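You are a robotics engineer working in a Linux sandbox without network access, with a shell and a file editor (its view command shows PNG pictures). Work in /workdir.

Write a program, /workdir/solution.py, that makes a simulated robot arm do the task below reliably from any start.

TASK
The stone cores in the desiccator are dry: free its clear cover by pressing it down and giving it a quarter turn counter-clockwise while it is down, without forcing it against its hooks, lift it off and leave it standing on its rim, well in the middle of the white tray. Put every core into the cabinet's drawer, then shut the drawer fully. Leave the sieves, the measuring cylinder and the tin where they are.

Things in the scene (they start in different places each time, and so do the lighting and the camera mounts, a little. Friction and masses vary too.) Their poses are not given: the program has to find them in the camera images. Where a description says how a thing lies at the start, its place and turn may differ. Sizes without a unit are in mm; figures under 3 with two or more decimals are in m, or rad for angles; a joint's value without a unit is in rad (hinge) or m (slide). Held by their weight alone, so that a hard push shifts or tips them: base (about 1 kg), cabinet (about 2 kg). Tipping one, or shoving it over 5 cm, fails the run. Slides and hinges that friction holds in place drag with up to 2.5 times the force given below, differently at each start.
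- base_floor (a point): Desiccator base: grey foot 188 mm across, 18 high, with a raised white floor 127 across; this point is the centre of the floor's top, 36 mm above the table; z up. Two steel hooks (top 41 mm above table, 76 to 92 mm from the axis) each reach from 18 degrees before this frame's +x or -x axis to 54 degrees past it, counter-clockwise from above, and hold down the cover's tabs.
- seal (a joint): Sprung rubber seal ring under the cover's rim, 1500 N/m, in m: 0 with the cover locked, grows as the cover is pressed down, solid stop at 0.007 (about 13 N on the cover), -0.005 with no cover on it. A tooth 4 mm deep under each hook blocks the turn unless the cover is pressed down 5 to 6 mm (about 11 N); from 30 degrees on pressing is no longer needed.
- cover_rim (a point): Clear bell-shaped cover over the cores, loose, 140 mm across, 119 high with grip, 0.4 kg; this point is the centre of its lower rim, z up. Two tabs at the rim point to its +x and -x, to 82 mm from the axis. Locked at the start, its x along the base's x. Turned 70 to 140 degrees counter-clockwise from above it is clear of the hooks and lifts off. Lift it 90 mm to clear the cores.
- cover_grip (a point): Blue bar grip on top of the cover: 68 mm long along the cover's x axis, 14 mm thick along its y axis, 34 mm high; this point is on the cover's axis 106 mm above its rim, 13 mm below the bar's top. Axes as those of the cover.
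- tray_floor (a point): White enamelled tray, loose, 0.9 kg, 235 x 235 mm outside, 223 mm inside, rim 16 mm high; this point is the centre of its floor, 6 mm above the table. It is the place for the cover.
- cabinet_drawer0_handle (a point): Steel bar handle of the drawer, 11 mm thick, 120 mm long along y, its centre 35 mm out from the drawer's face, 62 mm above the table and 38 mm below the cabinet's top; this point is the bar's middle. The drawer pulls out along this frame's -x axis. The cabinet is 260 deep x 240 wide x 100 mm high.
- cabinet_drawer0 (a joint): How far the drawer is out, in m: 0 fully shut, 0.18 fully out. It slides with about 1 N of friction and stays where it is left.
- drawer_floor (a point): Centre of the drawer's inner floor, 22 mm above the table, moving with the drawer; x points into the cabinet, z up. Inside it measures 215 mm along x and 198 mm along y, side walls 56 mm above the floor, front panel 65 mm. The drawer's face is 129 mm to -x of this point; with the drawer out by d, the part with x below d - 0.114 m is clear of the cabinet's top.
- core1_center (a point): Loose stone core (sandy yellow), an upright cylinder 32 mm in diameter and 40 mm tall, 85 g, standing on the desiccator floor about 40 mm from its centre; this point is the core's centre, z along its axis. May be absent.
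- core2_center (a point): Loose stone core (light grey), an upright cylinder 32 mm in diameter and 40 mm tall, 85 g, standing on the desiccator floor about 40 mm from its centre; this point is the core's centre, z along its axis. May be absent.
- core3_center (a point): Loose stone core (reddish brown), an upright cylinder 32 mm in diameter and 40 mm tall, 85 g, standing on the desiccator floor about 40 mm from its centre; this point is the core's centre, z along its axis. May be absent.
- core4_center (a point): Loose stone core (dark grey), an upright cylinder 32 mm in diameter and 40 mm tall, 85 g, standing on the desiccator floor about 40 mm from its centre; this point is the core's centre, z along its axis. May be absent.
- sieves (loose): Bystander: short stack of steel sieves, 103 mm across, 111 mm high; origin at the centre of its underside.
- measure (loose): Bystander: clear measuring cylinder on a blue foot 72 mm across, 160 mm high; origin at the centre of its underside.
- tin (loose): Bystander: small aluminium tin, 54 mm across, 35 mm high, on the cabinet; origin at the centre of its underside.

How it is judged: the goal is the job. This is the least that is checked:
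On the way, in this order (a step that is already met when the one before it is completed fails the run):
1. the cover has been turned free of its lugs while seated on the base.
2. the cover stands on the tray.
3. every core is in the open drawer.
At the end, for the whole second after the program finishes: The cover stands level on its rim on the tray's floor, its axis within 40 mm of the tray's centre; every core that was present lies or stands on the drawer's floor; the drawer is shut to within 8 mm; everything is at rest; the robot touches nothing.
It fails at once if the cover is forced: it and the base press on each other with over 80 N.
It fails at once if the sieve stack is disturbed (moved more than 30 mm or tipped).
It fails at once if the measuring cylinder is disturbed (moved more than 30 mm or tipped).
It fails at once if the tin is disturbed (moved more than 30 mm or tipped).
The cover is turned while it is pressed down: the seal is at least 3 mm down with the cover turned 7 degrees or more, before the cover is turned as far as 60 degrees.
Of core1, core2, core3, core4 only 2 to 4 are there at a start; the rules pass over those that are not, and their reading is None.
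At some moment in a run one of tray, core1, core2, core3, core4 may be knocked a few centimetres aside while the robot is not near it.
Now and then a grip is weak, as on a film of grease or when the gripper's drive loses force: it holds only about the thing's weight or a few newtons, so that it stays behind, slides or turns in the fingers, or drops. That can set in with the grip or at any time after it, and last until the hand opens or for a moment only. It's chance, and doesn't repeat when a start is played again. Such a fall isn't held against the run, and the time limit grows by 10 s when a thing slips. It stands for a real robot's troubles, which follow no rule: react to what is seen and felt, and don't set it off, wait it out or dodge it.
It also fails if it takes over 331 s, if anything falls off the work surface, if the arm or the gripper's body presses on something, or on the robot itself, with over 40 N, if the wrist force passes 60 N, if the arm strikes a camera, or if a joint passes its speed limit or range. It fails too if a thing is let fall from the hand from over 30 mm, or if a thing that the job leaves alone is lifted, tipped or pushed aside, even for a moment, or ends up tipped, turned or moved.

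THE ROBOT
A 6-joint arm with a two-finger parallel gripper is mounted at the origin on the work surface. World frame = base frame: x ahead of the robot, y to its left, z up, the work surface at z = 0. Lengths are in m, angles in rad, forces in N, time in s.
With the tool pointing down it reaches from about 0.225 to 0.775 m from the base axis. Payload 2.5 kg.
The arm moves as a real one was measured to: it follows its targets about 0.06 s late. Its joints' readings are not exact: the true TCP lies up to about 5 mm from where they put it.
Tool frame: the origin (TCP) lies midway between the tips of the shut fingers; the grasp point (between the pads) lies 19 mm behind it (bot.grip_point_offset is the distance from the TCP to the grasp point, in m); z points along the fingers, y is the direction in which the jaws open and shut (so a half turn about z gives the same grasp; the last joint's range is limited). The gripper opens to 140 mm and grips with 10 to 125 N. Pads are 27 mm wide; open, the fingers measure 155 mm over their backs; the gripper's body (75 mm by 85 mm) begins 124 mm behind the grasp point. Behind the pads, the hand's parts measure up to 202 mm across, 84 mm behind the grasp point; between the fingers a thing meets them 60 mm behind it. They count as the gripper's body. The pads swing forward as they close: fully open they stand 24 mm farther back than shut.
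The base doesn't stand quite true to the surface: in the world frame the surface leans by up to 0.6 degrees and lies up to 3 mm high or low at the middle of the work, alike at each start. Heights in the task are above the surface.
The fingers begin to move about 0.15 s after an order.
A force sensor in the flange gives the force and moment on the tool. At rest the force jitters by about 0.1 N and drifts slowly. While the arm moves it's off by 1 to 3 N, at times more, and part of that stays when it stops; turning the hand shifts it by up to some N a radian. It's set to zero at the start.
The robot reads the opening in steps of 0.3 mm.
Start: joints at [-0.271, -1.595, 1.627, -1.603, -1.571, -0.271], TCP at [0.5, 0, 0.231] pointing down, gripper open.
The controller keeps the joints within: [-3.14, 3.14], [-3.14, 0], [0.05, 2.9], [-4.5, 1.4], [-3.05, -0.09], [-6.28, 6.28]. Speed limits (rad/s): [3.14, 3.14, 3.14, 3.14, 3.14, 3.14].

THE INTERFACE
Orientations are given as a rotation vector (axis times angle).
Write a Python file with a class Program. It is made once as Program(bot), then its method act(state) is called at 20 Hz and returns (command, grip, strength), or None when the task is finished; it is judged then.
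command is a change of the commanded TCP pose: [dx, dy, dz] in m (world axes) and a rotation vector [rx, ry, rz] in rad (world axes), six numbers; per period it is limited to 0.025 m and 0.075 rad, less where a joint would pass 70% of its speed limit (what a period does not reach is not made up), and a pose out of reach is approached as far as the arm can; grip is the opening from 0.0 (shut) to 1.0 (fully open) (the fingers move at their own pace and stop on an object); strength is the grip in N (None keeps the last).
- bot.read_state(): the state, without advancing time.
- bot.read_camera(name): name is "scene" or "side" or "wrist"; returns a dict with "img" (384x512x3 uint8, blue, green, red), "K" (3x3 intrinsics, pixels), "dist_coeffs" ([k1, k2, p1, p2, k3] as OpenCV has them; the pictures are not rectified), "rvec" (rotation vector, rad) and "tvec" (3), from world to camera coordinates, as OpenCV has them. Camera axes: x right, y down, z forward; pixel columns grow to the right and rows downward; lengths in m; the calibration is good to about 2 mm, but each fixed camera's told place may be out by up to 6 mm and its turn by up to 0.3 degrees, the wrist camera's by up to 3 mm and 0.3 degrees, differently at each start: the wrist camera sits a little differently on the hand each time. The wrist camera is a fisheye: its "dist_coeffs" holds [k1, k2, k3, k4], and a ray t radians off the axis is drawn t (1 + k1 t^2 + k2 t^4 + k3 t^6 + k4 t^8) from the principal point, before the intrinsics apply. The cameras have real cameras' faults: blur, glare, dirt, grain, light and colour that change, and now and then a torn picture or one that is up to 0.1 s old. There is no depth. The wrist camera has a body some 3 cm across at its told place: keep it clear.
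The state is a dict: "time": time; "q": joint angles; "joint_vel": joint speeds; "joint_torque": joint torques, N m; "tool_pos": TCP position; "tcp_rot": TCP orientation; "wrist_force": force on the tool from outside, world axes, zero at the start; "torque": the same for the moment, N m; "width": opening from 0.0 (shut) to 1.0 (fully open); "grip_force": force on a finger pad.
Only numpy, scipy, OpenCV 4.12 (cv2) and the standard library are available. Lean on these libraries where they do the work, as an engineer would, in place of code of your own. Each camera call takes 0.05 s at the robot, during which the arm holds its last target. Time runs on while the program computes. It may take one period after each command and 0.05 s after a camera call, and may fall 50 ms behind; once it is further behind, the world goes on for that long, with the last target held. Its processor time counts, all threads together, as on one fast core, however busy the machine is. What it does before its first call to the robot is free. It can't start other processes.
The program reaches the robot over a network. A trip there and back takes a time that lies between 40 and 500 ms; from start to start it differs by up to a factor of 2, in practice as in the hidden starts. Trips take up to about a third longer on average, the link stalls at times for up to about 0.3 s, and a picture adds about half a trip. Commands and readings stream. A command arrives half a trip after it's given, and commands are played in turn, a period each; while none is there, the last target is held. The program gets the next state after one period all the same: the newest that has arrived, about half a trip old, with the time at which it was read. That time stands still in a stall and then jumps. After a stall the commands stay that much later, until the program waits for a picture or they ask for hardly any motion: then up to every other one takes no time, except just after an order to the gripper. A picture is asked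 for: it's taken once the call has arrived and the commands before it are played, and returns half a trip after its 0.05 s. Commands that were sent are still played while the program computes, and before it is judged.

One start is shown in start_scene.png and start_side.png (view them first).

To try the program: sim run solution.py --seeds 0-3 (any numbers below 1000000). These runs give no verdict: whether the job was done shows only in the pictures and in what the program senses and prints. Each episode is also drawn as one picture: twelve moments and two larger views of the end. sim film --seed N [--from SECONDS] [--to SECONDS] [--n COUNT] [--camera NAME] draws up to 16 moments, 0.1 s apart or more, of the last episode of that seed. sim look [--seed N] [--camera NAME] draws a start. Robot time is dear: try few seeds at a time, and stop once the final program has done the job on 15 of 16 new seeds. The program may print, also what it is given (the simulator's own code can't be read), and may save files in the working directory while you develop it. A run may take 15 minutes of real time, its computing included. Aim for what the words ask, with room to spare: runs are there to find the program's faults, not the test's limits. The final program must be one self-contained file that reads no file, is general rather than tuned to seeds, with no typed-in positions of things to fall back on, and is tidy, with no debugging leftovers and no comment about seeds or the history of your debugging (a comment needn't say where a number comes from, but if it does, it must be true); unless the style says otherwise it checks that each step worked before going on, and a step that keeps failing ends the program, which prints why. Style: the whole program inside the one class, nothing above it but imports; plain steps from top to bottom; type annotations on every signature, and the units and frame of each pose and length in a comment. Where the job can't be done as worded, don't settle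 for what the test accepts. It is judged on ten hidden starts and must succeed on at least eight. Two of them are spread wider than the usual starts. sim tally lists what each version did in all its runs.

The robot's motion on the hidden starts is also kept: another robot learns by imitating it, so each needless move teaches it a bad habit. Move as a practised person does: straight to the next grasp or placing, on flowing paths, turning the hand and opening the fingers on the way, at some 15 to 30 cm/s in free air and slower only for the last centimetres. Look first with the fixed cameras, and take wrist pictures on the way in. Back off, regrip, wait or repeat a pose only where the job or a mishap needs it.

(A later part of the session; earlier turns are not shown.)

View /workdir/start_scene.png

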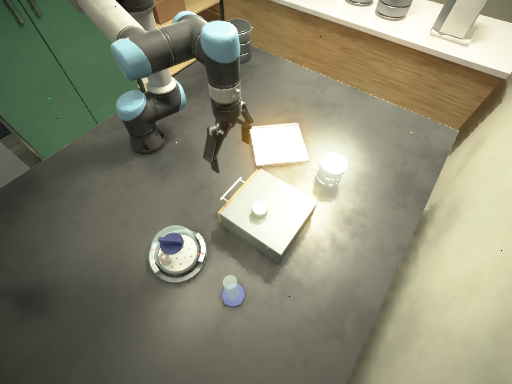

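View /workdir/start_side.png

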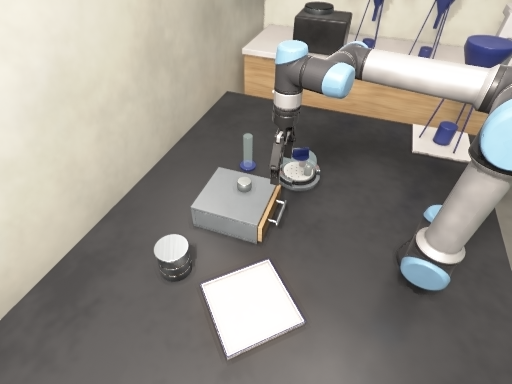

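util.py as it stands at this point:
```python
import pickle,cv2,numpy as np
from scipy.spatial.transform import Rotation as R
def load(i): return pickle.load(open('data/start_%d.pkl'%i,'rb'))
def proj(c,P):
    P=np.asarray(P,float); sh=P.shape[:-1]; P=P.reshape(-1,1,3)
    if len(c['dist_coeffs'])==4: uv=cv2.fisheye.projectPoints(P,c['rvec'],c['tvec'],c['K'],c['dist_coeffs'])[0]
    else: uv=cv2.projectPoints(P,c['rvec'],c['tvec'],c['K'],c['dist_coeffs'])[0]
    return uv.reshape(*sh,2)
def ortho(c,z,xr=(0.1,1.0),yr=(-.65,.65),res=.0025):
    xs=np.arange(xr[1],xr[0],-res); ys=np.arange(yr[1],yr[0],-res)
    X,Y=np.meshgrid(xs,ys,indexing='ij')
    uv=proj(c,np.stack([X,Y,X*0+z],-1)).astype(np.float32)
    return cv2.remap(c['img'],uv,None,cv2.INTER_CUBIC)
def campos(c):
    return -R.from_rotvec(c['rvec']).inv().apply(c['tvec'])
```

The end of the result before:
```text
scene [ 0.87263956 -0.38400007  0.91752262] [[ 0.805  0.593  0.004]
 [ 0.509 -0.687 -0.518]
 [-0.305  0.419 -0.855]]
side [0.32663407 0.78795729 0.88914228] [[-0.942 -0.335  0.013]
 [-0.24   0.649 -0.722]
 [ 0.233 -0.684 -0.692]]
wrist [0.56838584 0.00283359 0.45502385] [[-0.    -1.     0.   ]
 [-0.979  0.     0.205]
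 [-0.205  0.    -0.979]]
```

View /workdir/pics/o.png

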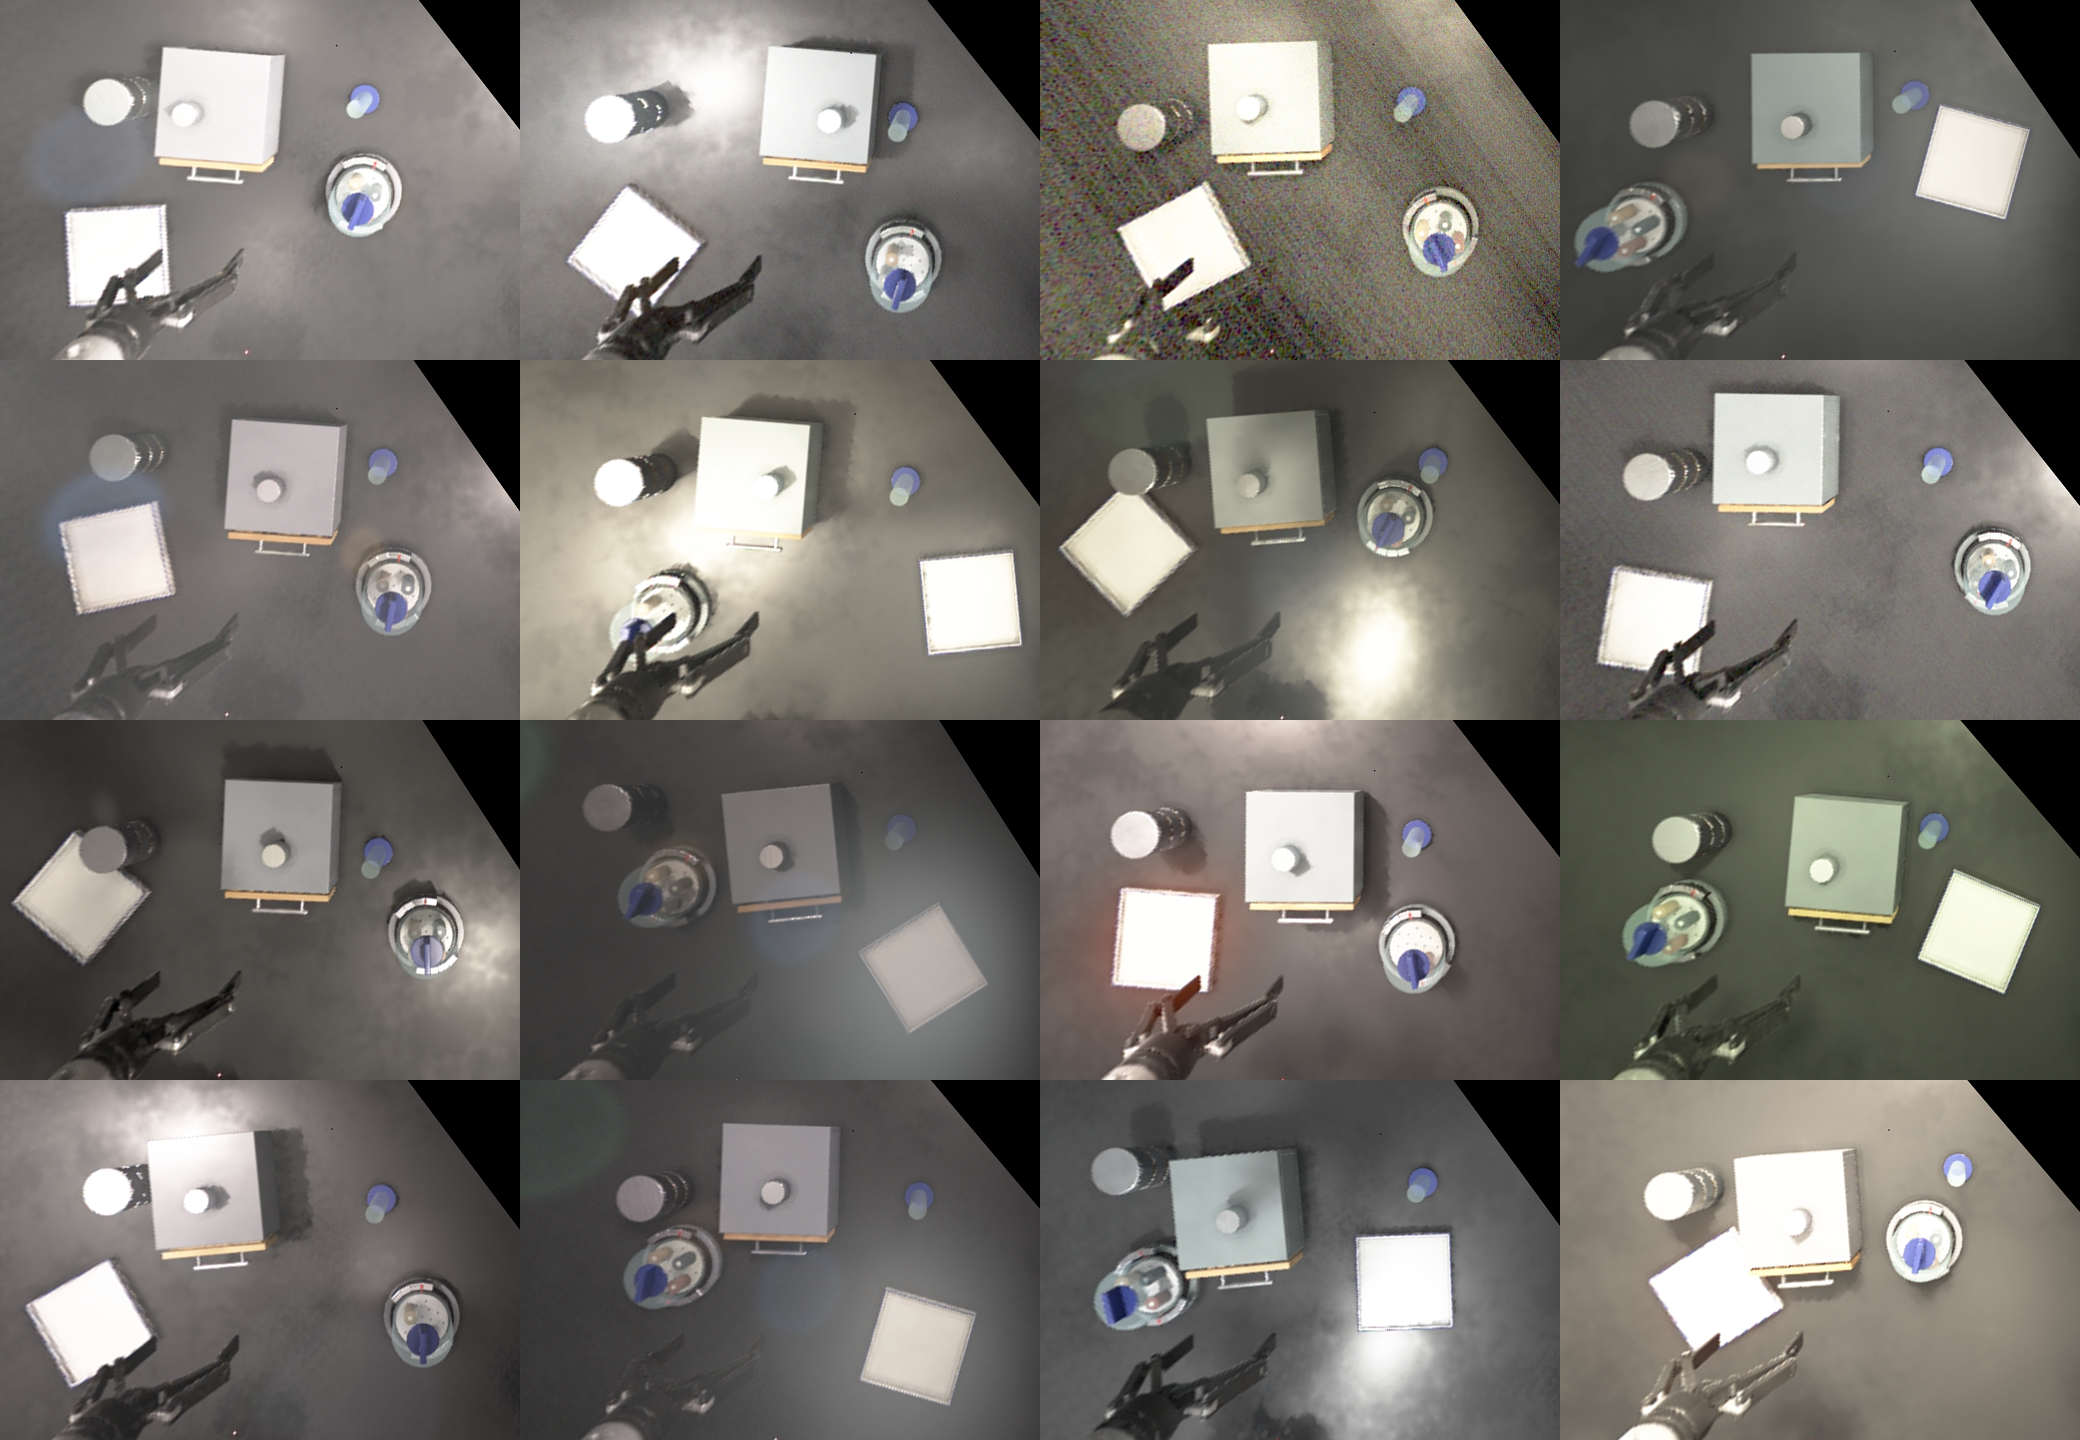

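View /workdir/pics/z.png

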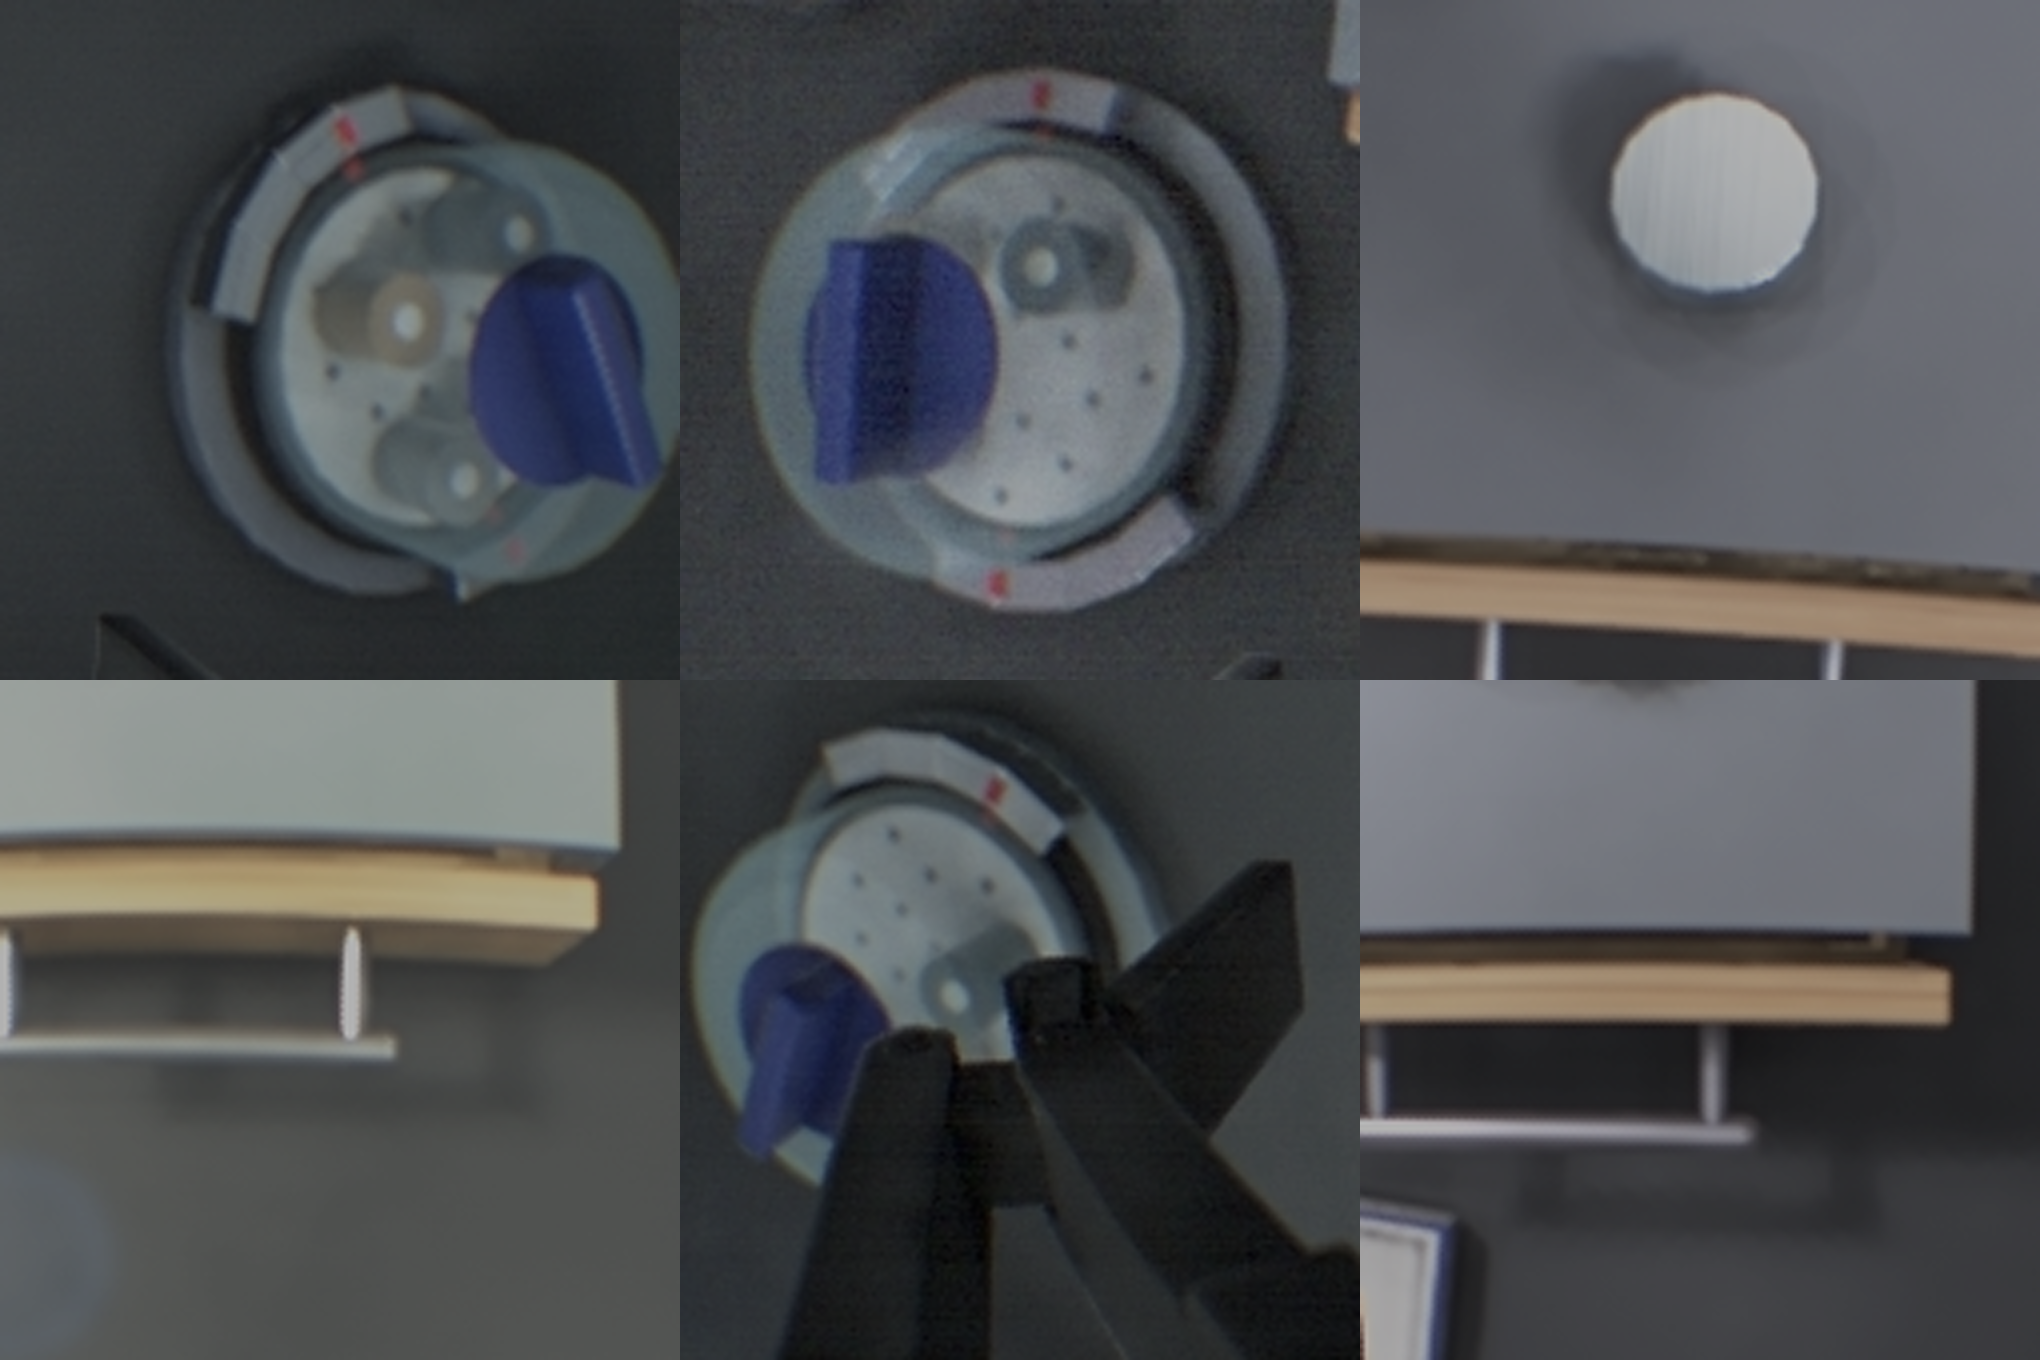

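```bash
cd /workdir; python3 - <<'E'
from util import *
ims=[]
for i in (3,8):
  c=load(i)['wrist']
  ims.append(np.hstack([ortho(c,z,(0.47,0.67),(-.13,.2),.0005) for z in (0.062,0.087,0.1)]))
ims.append(np.hstack([ortho(load(6)['wrist'],z,(0.47,0.72),(.13,.46),.0005) for z in (0.036,0.12,0.15)]))
im=np.vstack(ims); im=cv2.convertScaleAbs(im,alpha=1.4)
cv2.imwrite('pics/z.png',im); print(im.shape)
E
```

View /workdir/pics/z.png

```text
(1302, 1980, 3)
```

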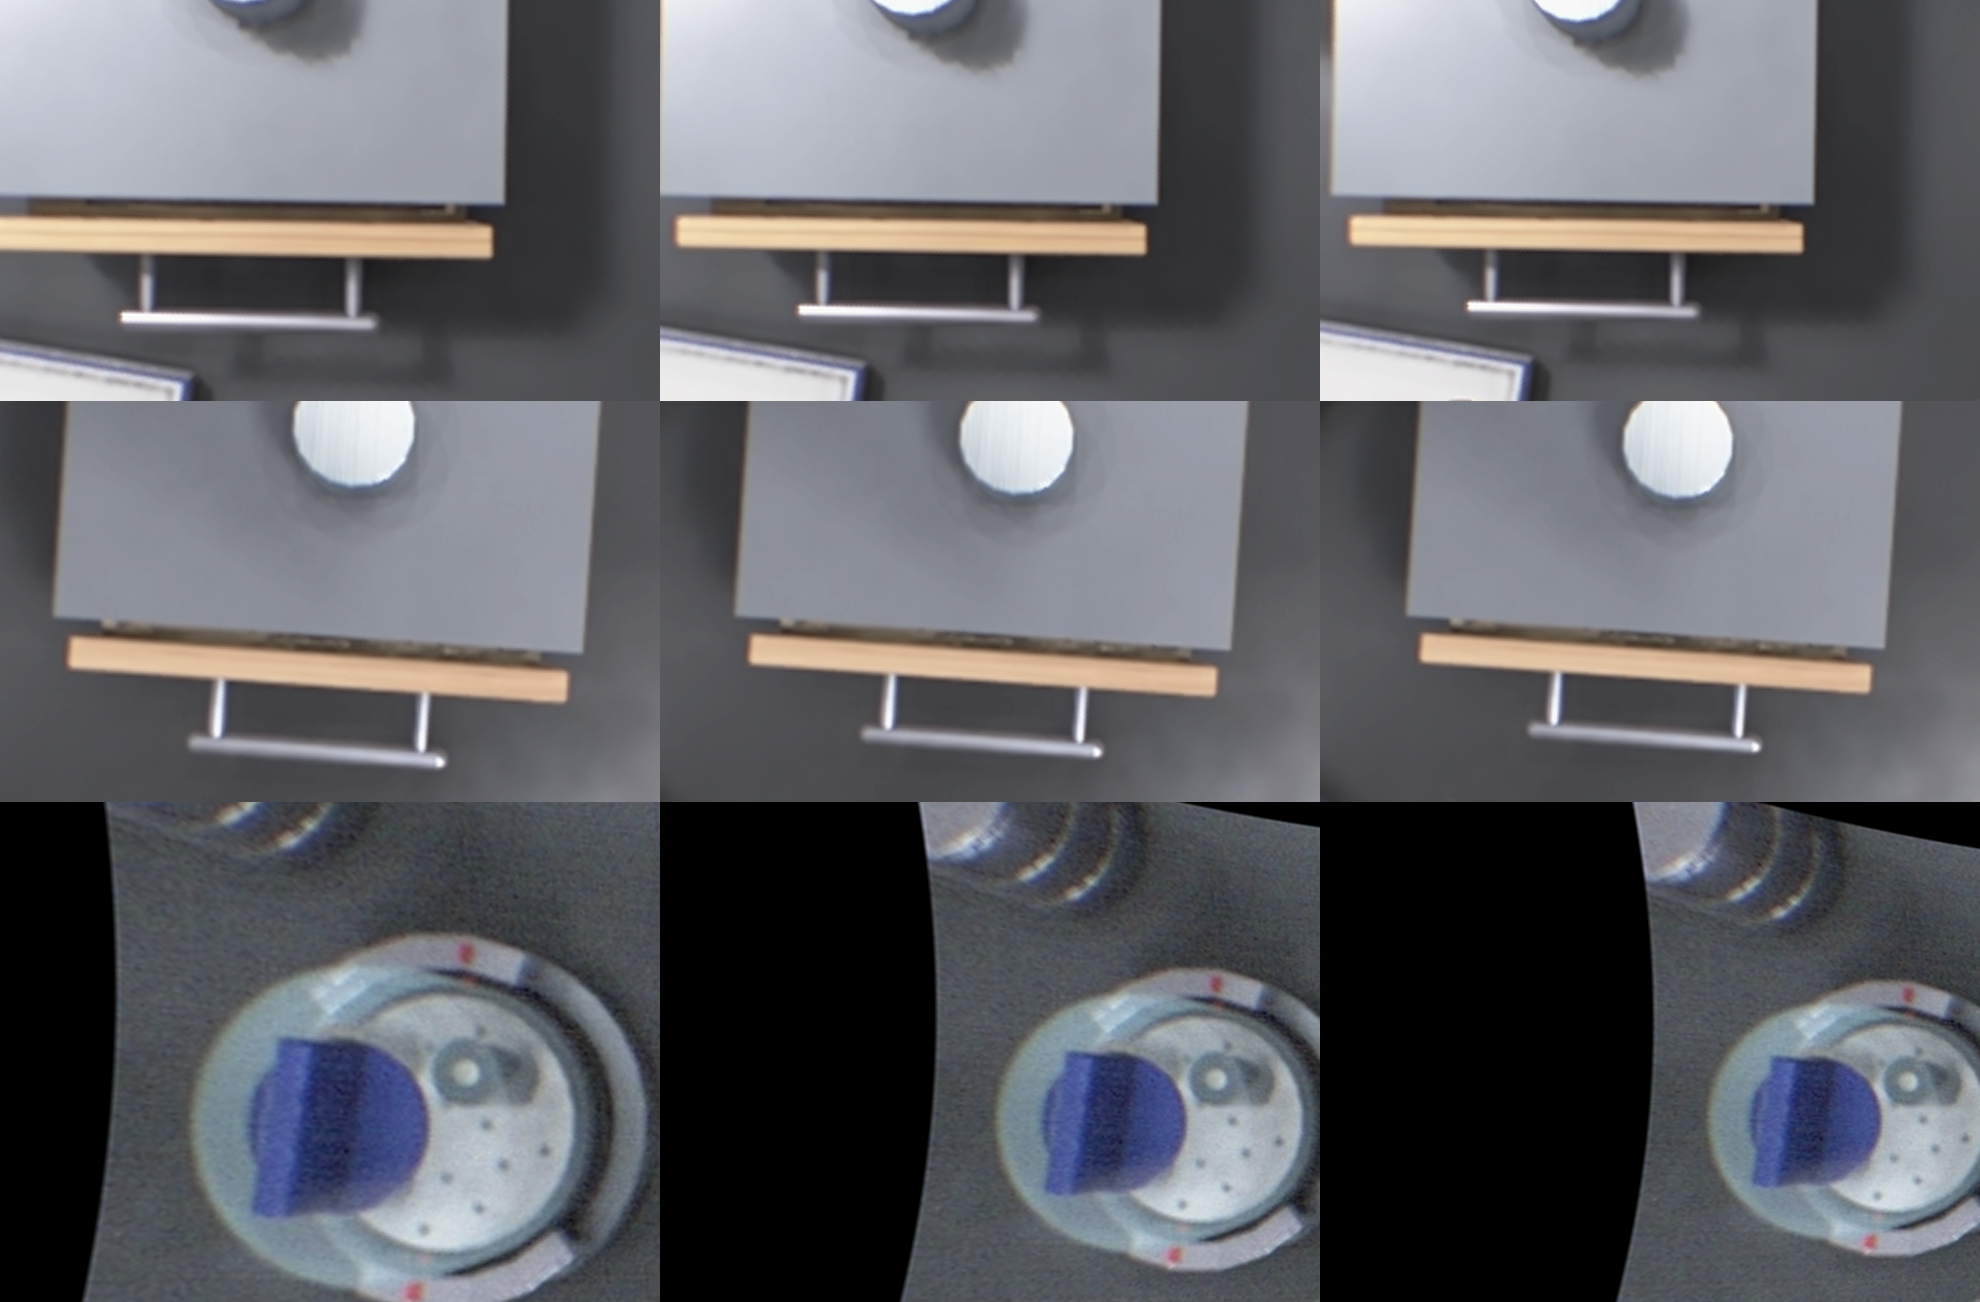

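```bash
cd /workdir; cat > vis.py <<'E'
import cv2
import numpy as np
from numpy.lib.stride_tricks import sliding_window_view
from scipy.spatial.transform import Rotation


class V:
    @staticmethod
    def _circle(radius, count, x=0.0, y=0.0):
        a = np.linspace(0, 2 * np.pi, count, endpoint=False)
        return np.c_[x + radius * np.cos(a), y + radius * np.sin(a), a + np.pi]

    @staticmethod
    def _box(length, width, count, x=0.0):
        t = (np.arange(count) + 0.5) / count - 0.5
        one = np.ones(count)
        return np.vstack([np.c_[x + s * length / 2 * one, t * width, (1 + s) * np.pi / 2 * one] for s in (-1, 1)]
                         + [np.c_[x + t * length, s * width / 2 * one, -s * np.pi / 2 * one] for s in (-1, 1)])

    @staticmethod
    def _top_view(view, corner, step, size):
        rot = Rotation.from_rotvec(view["rvec"]).as_matrix()
        to_camera = np.c_[rot[:, 1] * step, rot[:, 0] * step, rot @ corner + view["tvec"]]
        module = cv2.fisheye if len(view["dist_coeffs"]) == 4 else cv2
        maps = module.initUndistortRectifyMap(view["K"], view["dist_coeffs"], np.eye(3), np.linalg.inv(to_camera), (int(size[1]), int(size[0])), cv2.CV_32FC1)
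        return cv2.remap(view["log"], *maps, cv2.INTER_LINEAR, borderMode=cv2.BORDER_REPLICATE), (maps[0]>1)&(maps[0]<510)&(maps[1]>1)&(maps[1]<382)

    def _edges(self, view, cue, corner, step, size):
        image, seen = self._top_view(view, corner, step, size)
        if cue != "any":
            mix = {"bright": (1/3, 1/3, 1/3), "blue": (1, -.5, -.5), "wood": (-1, 0, 1)}[cue]
            image = cv2.transform(image, np.float32([mix]))
        gx, gy = cv2.Sobel(image, -1, 0, 1, scale=1/8), cv2.Sobel(image, -1, 1, 0, scale=1/8)
        if cue == "any":
            mean = np.full((1, 3), 1/3, np.float32)
            a, b = cv2.transform(gx * gx - gy * gy, mean), cv2.transform(2 * gx * gy, mean)
            norm = np.sqrt(cv2.magnitude(a, b)) + 1e-6
            gx, gy = a / norm, b / norm
        eye = -Rotation.from_rotvec(view["rvec"]).inv().apply(view["tvec"])
        pixel = max(np.linalg.norm(eye - corner - [size[0]*step/2, size[1]*step/2, 0]) / view["K"][0, 0] / step, 1)
        level = np.sqrt(cv2.GaussianBlur(gx * gx + gy * gy, (0, 0), 2 * pixel)) * 1.5 + 0.015 / pixel
        return np.stack([gx, gy]) * (seen / level)

    def _match(self, views, model, centre, span, step, yaws):
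        n = np.round(np.broadcast_to(span, 2) / step).astype(int)
        score = np.zeros((len(yaws), *(2 * n + 1)), np.float32)
        for z, cue, outline in model:
            margin = int(np.hypot(outline[:, 0], outline[:, 1]).max() / step) + 2
            corner = np.r_[np.asarray(centre[:2]) - (n + margin) * step, z]
            edges = sum(self._edges(v, cue, corner, step, 2 * (n + margin) + 1) for v in views)
            windows = sliding_window_view(edges, score.shape[1:], axis=(1, 2))
            for k, yaw in enumerate(yaws):
                c, s = np.cos(yaw), np.sin(yaw)
                i, j = (np.round(np.array([[c, -s], [s, c]]) @ outline[:, :2].T / step).astype(int) + margin)
                angle = (outline[:, 2] + yaw) * (2 if cue == "any" else 1)
                score[k] += np.einsum('cn,cnij->ij',np.float32([np.cos(angle), np.sin(angle)]), windows[:, i, j])
        return score / (len(views) * sum(len(m[2]) for m in model))

    def _find(self, views, model, centre, span, step, yaws):
        score = self._match(views, model, centre, span, step, yaws)
        k, i, j = np.unravel_index(score.argmax(), score.shape)
        xy = np.asarray(centre[:2]) + (np.array([i, j]) - np.array(score.shape[1:]) // 2) * step
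        return np.r_[xy, yaws[k]], float(score.max()), score

def prep(v):
    v['log']=np.log(cv2.GaussianBlur(v['img'].astype(np.float32),(0,0),0.7)+15)
    return v
def draw(v,model,pose,col=(0,0,255),s=1,im=None):
    from util import proj
    c,sn=np.cos(pose[2]),np.sin(pose[2])
    for z,cue,o in model:
        P=np.c_[o[:,:2]@np.array([[c,sn],[-sn,c]])+pose[:2],np.full(len(o),z)]
        for u in proj(v,P): 
            if np.abs(u).max()<5000: cv2.circle(im,tuple(int(round(t)) for t in (u+.5)*s-.5),1,col,-1)
E
cat > t1.py <<'E'
from util import *; from vis import *; import time
cv2.setNumThreads(1)
v=V()
TRAY=[(0.012,'bright',v._box(.228,.228,6))]
CAB=[(0.1,'any',v._box(.26,.24,6)),(0.087,'wood',v._box(.02,.235,6,x=-.142)[:12])]
DES=[(0.118,'blue',v._circle(.035,16)),(0.036,'bright',v._circle(.0635,16))]
MEAS=[(0.006,'blue',v._circle(.036,16))]
ims=[]
for i in range(30):
    d=load(i); vs=[prep(d[n]) for n in ('scene','side','wrist')]
    im=d['scene']['img'].copy(); out=''
    for name,m,c,sp,yaws,vv in [('tray',TRAY,(.5,0),(.3,.6),np.radians(np.arange(0,90,7.5)),vs[:2]),('cab',CAB,(.7,0),(.25,.4),np.radians(np.arange(-40,41,5)),vs[:2]),('des',DES,(.5,0),(.3,.6),[0],vs[:2]),('meas',MEAS,(.6,0),(.4,.6),[0],vs[:2])]:
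        t=time.process_time(); p,s,sc=v._find(vv,m,c,sp,.006,yaws); t=time.process_time()-t
        m2=sc.max(0); a,b=np.unravel_index(m2.argmax(),m2.shape); m2[max(a-8,0):a+9,max(b-8,0):b+9]=0
        out+='%s %.3f %6.3f %3.0f s=%.2f/%.2f %.0fms| '%(name,p[0],p[1],np.degrees(p[2]),s,m2.max(),t*1e3)
        draw(d['scene'],m,p,im=im)
    print(i,out); ims.append(im[50:330,80:400])
cv2.imwrite('pics/z.png',np.vstack([np.hstack(ims[r*6:r*6+6]) for r in range(5)]))
E
OMP_NUM_THREADS=1 python3 t1.py
```

View /workdir/pics/z.png

```text
0 tray 0.398 -0.306  15 s=0.74/0.35 8ms| cab 0.700  0.000   5 s=0.57/0.32 8ms| des 0.470  0.408   0 s=0.55/0.28 3ms| meas 0.720 -0.318   0 s=0.61/0.41 2ms| 
1 tray 0.470  0.324   0 s=0.74/0.38 5ms| cab 0.736  0.066   0 s=0.56/0.28 7ms| des 0.548 -0.270   0 s=0.38/0.31 3ms| meas 0.726 -0.300   0 s=0.72/0.34 2ms| 
2 tray 0.410 -0.408  45 s=0.73/0.46 5ms| cab 0.790  0.036   0 s=0.59/0.32 8ms| des 0.488  0.408   0 s=0.57/0.29 3ms| meas 0.726 -0.276   0 s=0.68/0.48 2ms| 
3 tray 0.374  0.258  75 s=0.59/0.29 5ms| cab 0.682  0.078   0 s=0.68/0.42 7ms| des 0.464 -0.378   0 s=0.66/0.29 3ms| meas 0.744 -0.264   0 s=0.78/0.44 2ms| 
4 tray 0.482 -0.246  60 s=0.76/0.37 4ms| cab 0.766 -0.018   0 s=0.56/0.29 7ms| des 0.464  0.468   0 s=0.67/0.29 4ms| meas 0.672 -0.294   0 s=0.73/0.46 2ms| 
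5 tray 0.470  0.414  38 s=0.79/0.43 5ms| cab 0.742 -0.018   0 s=0.48/0.26 7ms| des 0.386 -0.300   0 s=0.63/0.32 3ms| meas 0.762 -0.258   0 s=0.73/0.41 2ms| 
6 tray 0.500 -0.360  15 s=0.65/0.36 5ms| cab 0.736 -0.018  -5 s=0.65/0.29 7ms| des 0.560  0.246   0 s=0.67/0.26 3ms| meas 0.678 -0.282   0 s=0.78/0.47 2ms| 
7 tray 0.506  0.402  60 s=0.64/0.39 5ms| cab 0.718 -0.036  -5 s=0.62/0.31 7ms| des 0.536 -0.354   0 s=0.53/0.25 3ms| meas 0.690 -0.270   0 s=0.70/0.32 2ms| 
8 tray 0.476 -0.378  82 s=0.51/0.29 5ms| cab 0.670  0.030  -5 s=0.51/0.28 7ms| des 0.374  0.318   0 s=0.44/0.24 3ms| meas 0.690 -0.252   0 s=0.77/0.47 2ms| 
9 tray 0.512  0.372  45 s=0.79/0.40 5ms| cab 0.658 -0.030  -5 s=0.44/0.30 7ms| des 0.374 -0.396   0 s=0.51/0.30 3ms| meas 0.732 -0.282   0 s=0.70/0.43 2ms| 
10 tray 0.374 -0.288  53 s=0.83/0.37 4ms| cab 0.796 -0.030   0 s=0.56/0.29 7ms| des 0.494  0.396   0 s=0.64/0.24 3ms| meas 0.720 -0.252   0 s=0.63/0.43 2ms| 
11 tray 0.440 -0.414  75 s=0.73/0.38 5ms| cab 0.712 -0.126   5 s=0.56/0.31 7ms| des 0.404  0.300   0 s=0.58/0.27 4ms| meas 0.678 -0.348   0 s=0.56/0.46 2ms| 
12 tray 0.368  0.360   7 s=0.62/0.32 6ms| cab 0.742  0.072  -5 s=0.53/0.29 8ms| des 0.530 -0.258   0 s=0.44/0.23 3ms| meas 0.756 -0.258   0 s=0.67/0.42 2ms| 
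13 tray 0.380  0.348  53 s=0.70/0.34 6ms| cab 0.760 -0.126  -5 s=0.59/0.29 7ms| des 0.362 -0.306   0 s=0.69/0.23 3ms| meas 0.708 -0.306   0 s=0.44/0.40 2ms| 
14 tray 0.398  0.270  30 s=0.81/0.38 5ms| cab 0.766  0.036   0 s=0.62/0.33 7ms| des 0.446 -0.354   0 s=0.66/0.25 3ms| meas 0.750 -0.276   0 s=0.79/0.44 2ms| 
15 tray 0.596 -0.378  75 s=0.77/0.39 5ms| cab 0.754 -0.012   0 s=0.57/0.27 7ms| des 0.452  0.426   0 s=0.62/0.23 3ms| meas 0.762 -0.234   0 s=0.59/0.36 2ms| 
16 tray 0.512  0.336  15 s=0.75/0.41 5ms| cab 0.724 -0.096  -5 s=0.60/0.28 8ms| des 0.446 -0.336   0 s=0.61/0.22 3ms| meas 0.744 -0.306   0 s=0.45/0.41 2ms| 
17 tray 0.398 -0.474   7 s=0.73/0.40 5ms| cab 0.724  0.018  -5 s=0.58/0.27 7ms| des 0.386  0.264   0 s=0.50/0.28 3ms| meas 0.696 -0.312   0 s=0.72/0.47 2ms| 
18 tray 0.530  0.426  45 s=0.84/0.34 5ms| cab 0.748  0.042   5 s=0.49/0.29 7ms| des 0.620 -0.240   0 s=0.43/0.23 3ms| meas 0.744 -0.330   0 s=0.67/0.32 2ms| 
19 tray 0.368  0.408  82 s=0.54/0.35 5ms| cab 0.796  0.072   0 s=0.67/0.32 8ms| des 0.500 -0.426   0 s=0.45/0.32 5ms| meas 0.750 -0.294   0 s=0.74/0.45 3ms| 
20 tray 0.566  0.438  53 s=0.69/0.36 6ms| cab 0.724 -0.078   0 s=0.62/0.32 8ms| des 0.482 -0.414   0 s=0.54/0.27 4ms| meas 0.672 -0.294   0 s=0.65/0.40 2ms| 
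21 tray 0.380 -0.360  30 s=0.74/0.41 5ms| cab 0.712 -0.042   5 s=0.64/0.33 8ms| des 0.590  0.246   0 s=0.58/0.21 4ms| meas 0.726 -0.300   0 s=0.68/0.45 2ms| 
22 tray 0.458  0.324  82 s=0.67/0.35 5ms| cab 0.700 -0.036   0 s=0.73/0.41 8ms| des 0.452 -0.294   0 s=0.70/0.29 3ms| meas 0.714 -0.294   0 s=0.77/0.47 2ms| 
23 tray 0.476 -0.396  68 s=0.75/0.35 5ms| cab 0.676 -0.090  -5 s=0.58/0.28 9ms| des 0.512  0.318   0 s=0.62/0.27 4ms| meas 0.732 -0.288   0 s=0.43/0.38 2ms| 
24 tray 0.404  0.408  30 s=0.88/0.40 5ms| cab 0.742  0.078   5 s=0.65/0.29 10ms| des 0.422 -0.402   0 s=0.71/0.30 4ms| meas 0.708 -0.306   0 s=0.78/0.45 2ms| 
25 tray 0.332 -0.342  75 s=0.84/0.39 5ms| cab 0.760 -0.024   0 s=0.49/0.27 8ms| des 0.548  0.234   0 s=0.50/0.26 4ms| meas 0.708 -0.348   0 s=0.70/0.45 3ms| 
26 tray 0.506 -0.264   0 s=0.73/0.39 6ms| cab 0.694  0.114   5 s=0.60/0.31 8ms| des 0.500  0.342   0 s=0.63/0.32 4ms| meas 0.744 -0.306   0 s=0.74/0.37 2ms| 
27 tray 0.464  0.258  30 s=0.58/0.33 5ms| cab 0.688  0.024   5 s=0.56/0.30 9ms| des 0.608 -0.264   0 s=0.41/0.25 6ms| meas 0.780 -0.342   0 s=0.68/0.38 3ms| 
28 tray 0.482 -0.276   0 s=0.76/0.37 6ms| cab 0.718  0.090   5 s=0.57/0.28 9ms| des 0.428  0.384   0 s=0.74/0.22 5ms| meas 0.690 -0.336   0 s=0.77/0.40 3ms| 
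29 tray 0.344 -0.426  82 s=0.69/0.34 8ms| cab 0.688  0.126   5 s=0.50/0.30 10ms| des 0.398  0.348   0 s=0.46/0.26 4ms| meas 0.762 -0.330   0 s=0.61/0.37 3ms|
```

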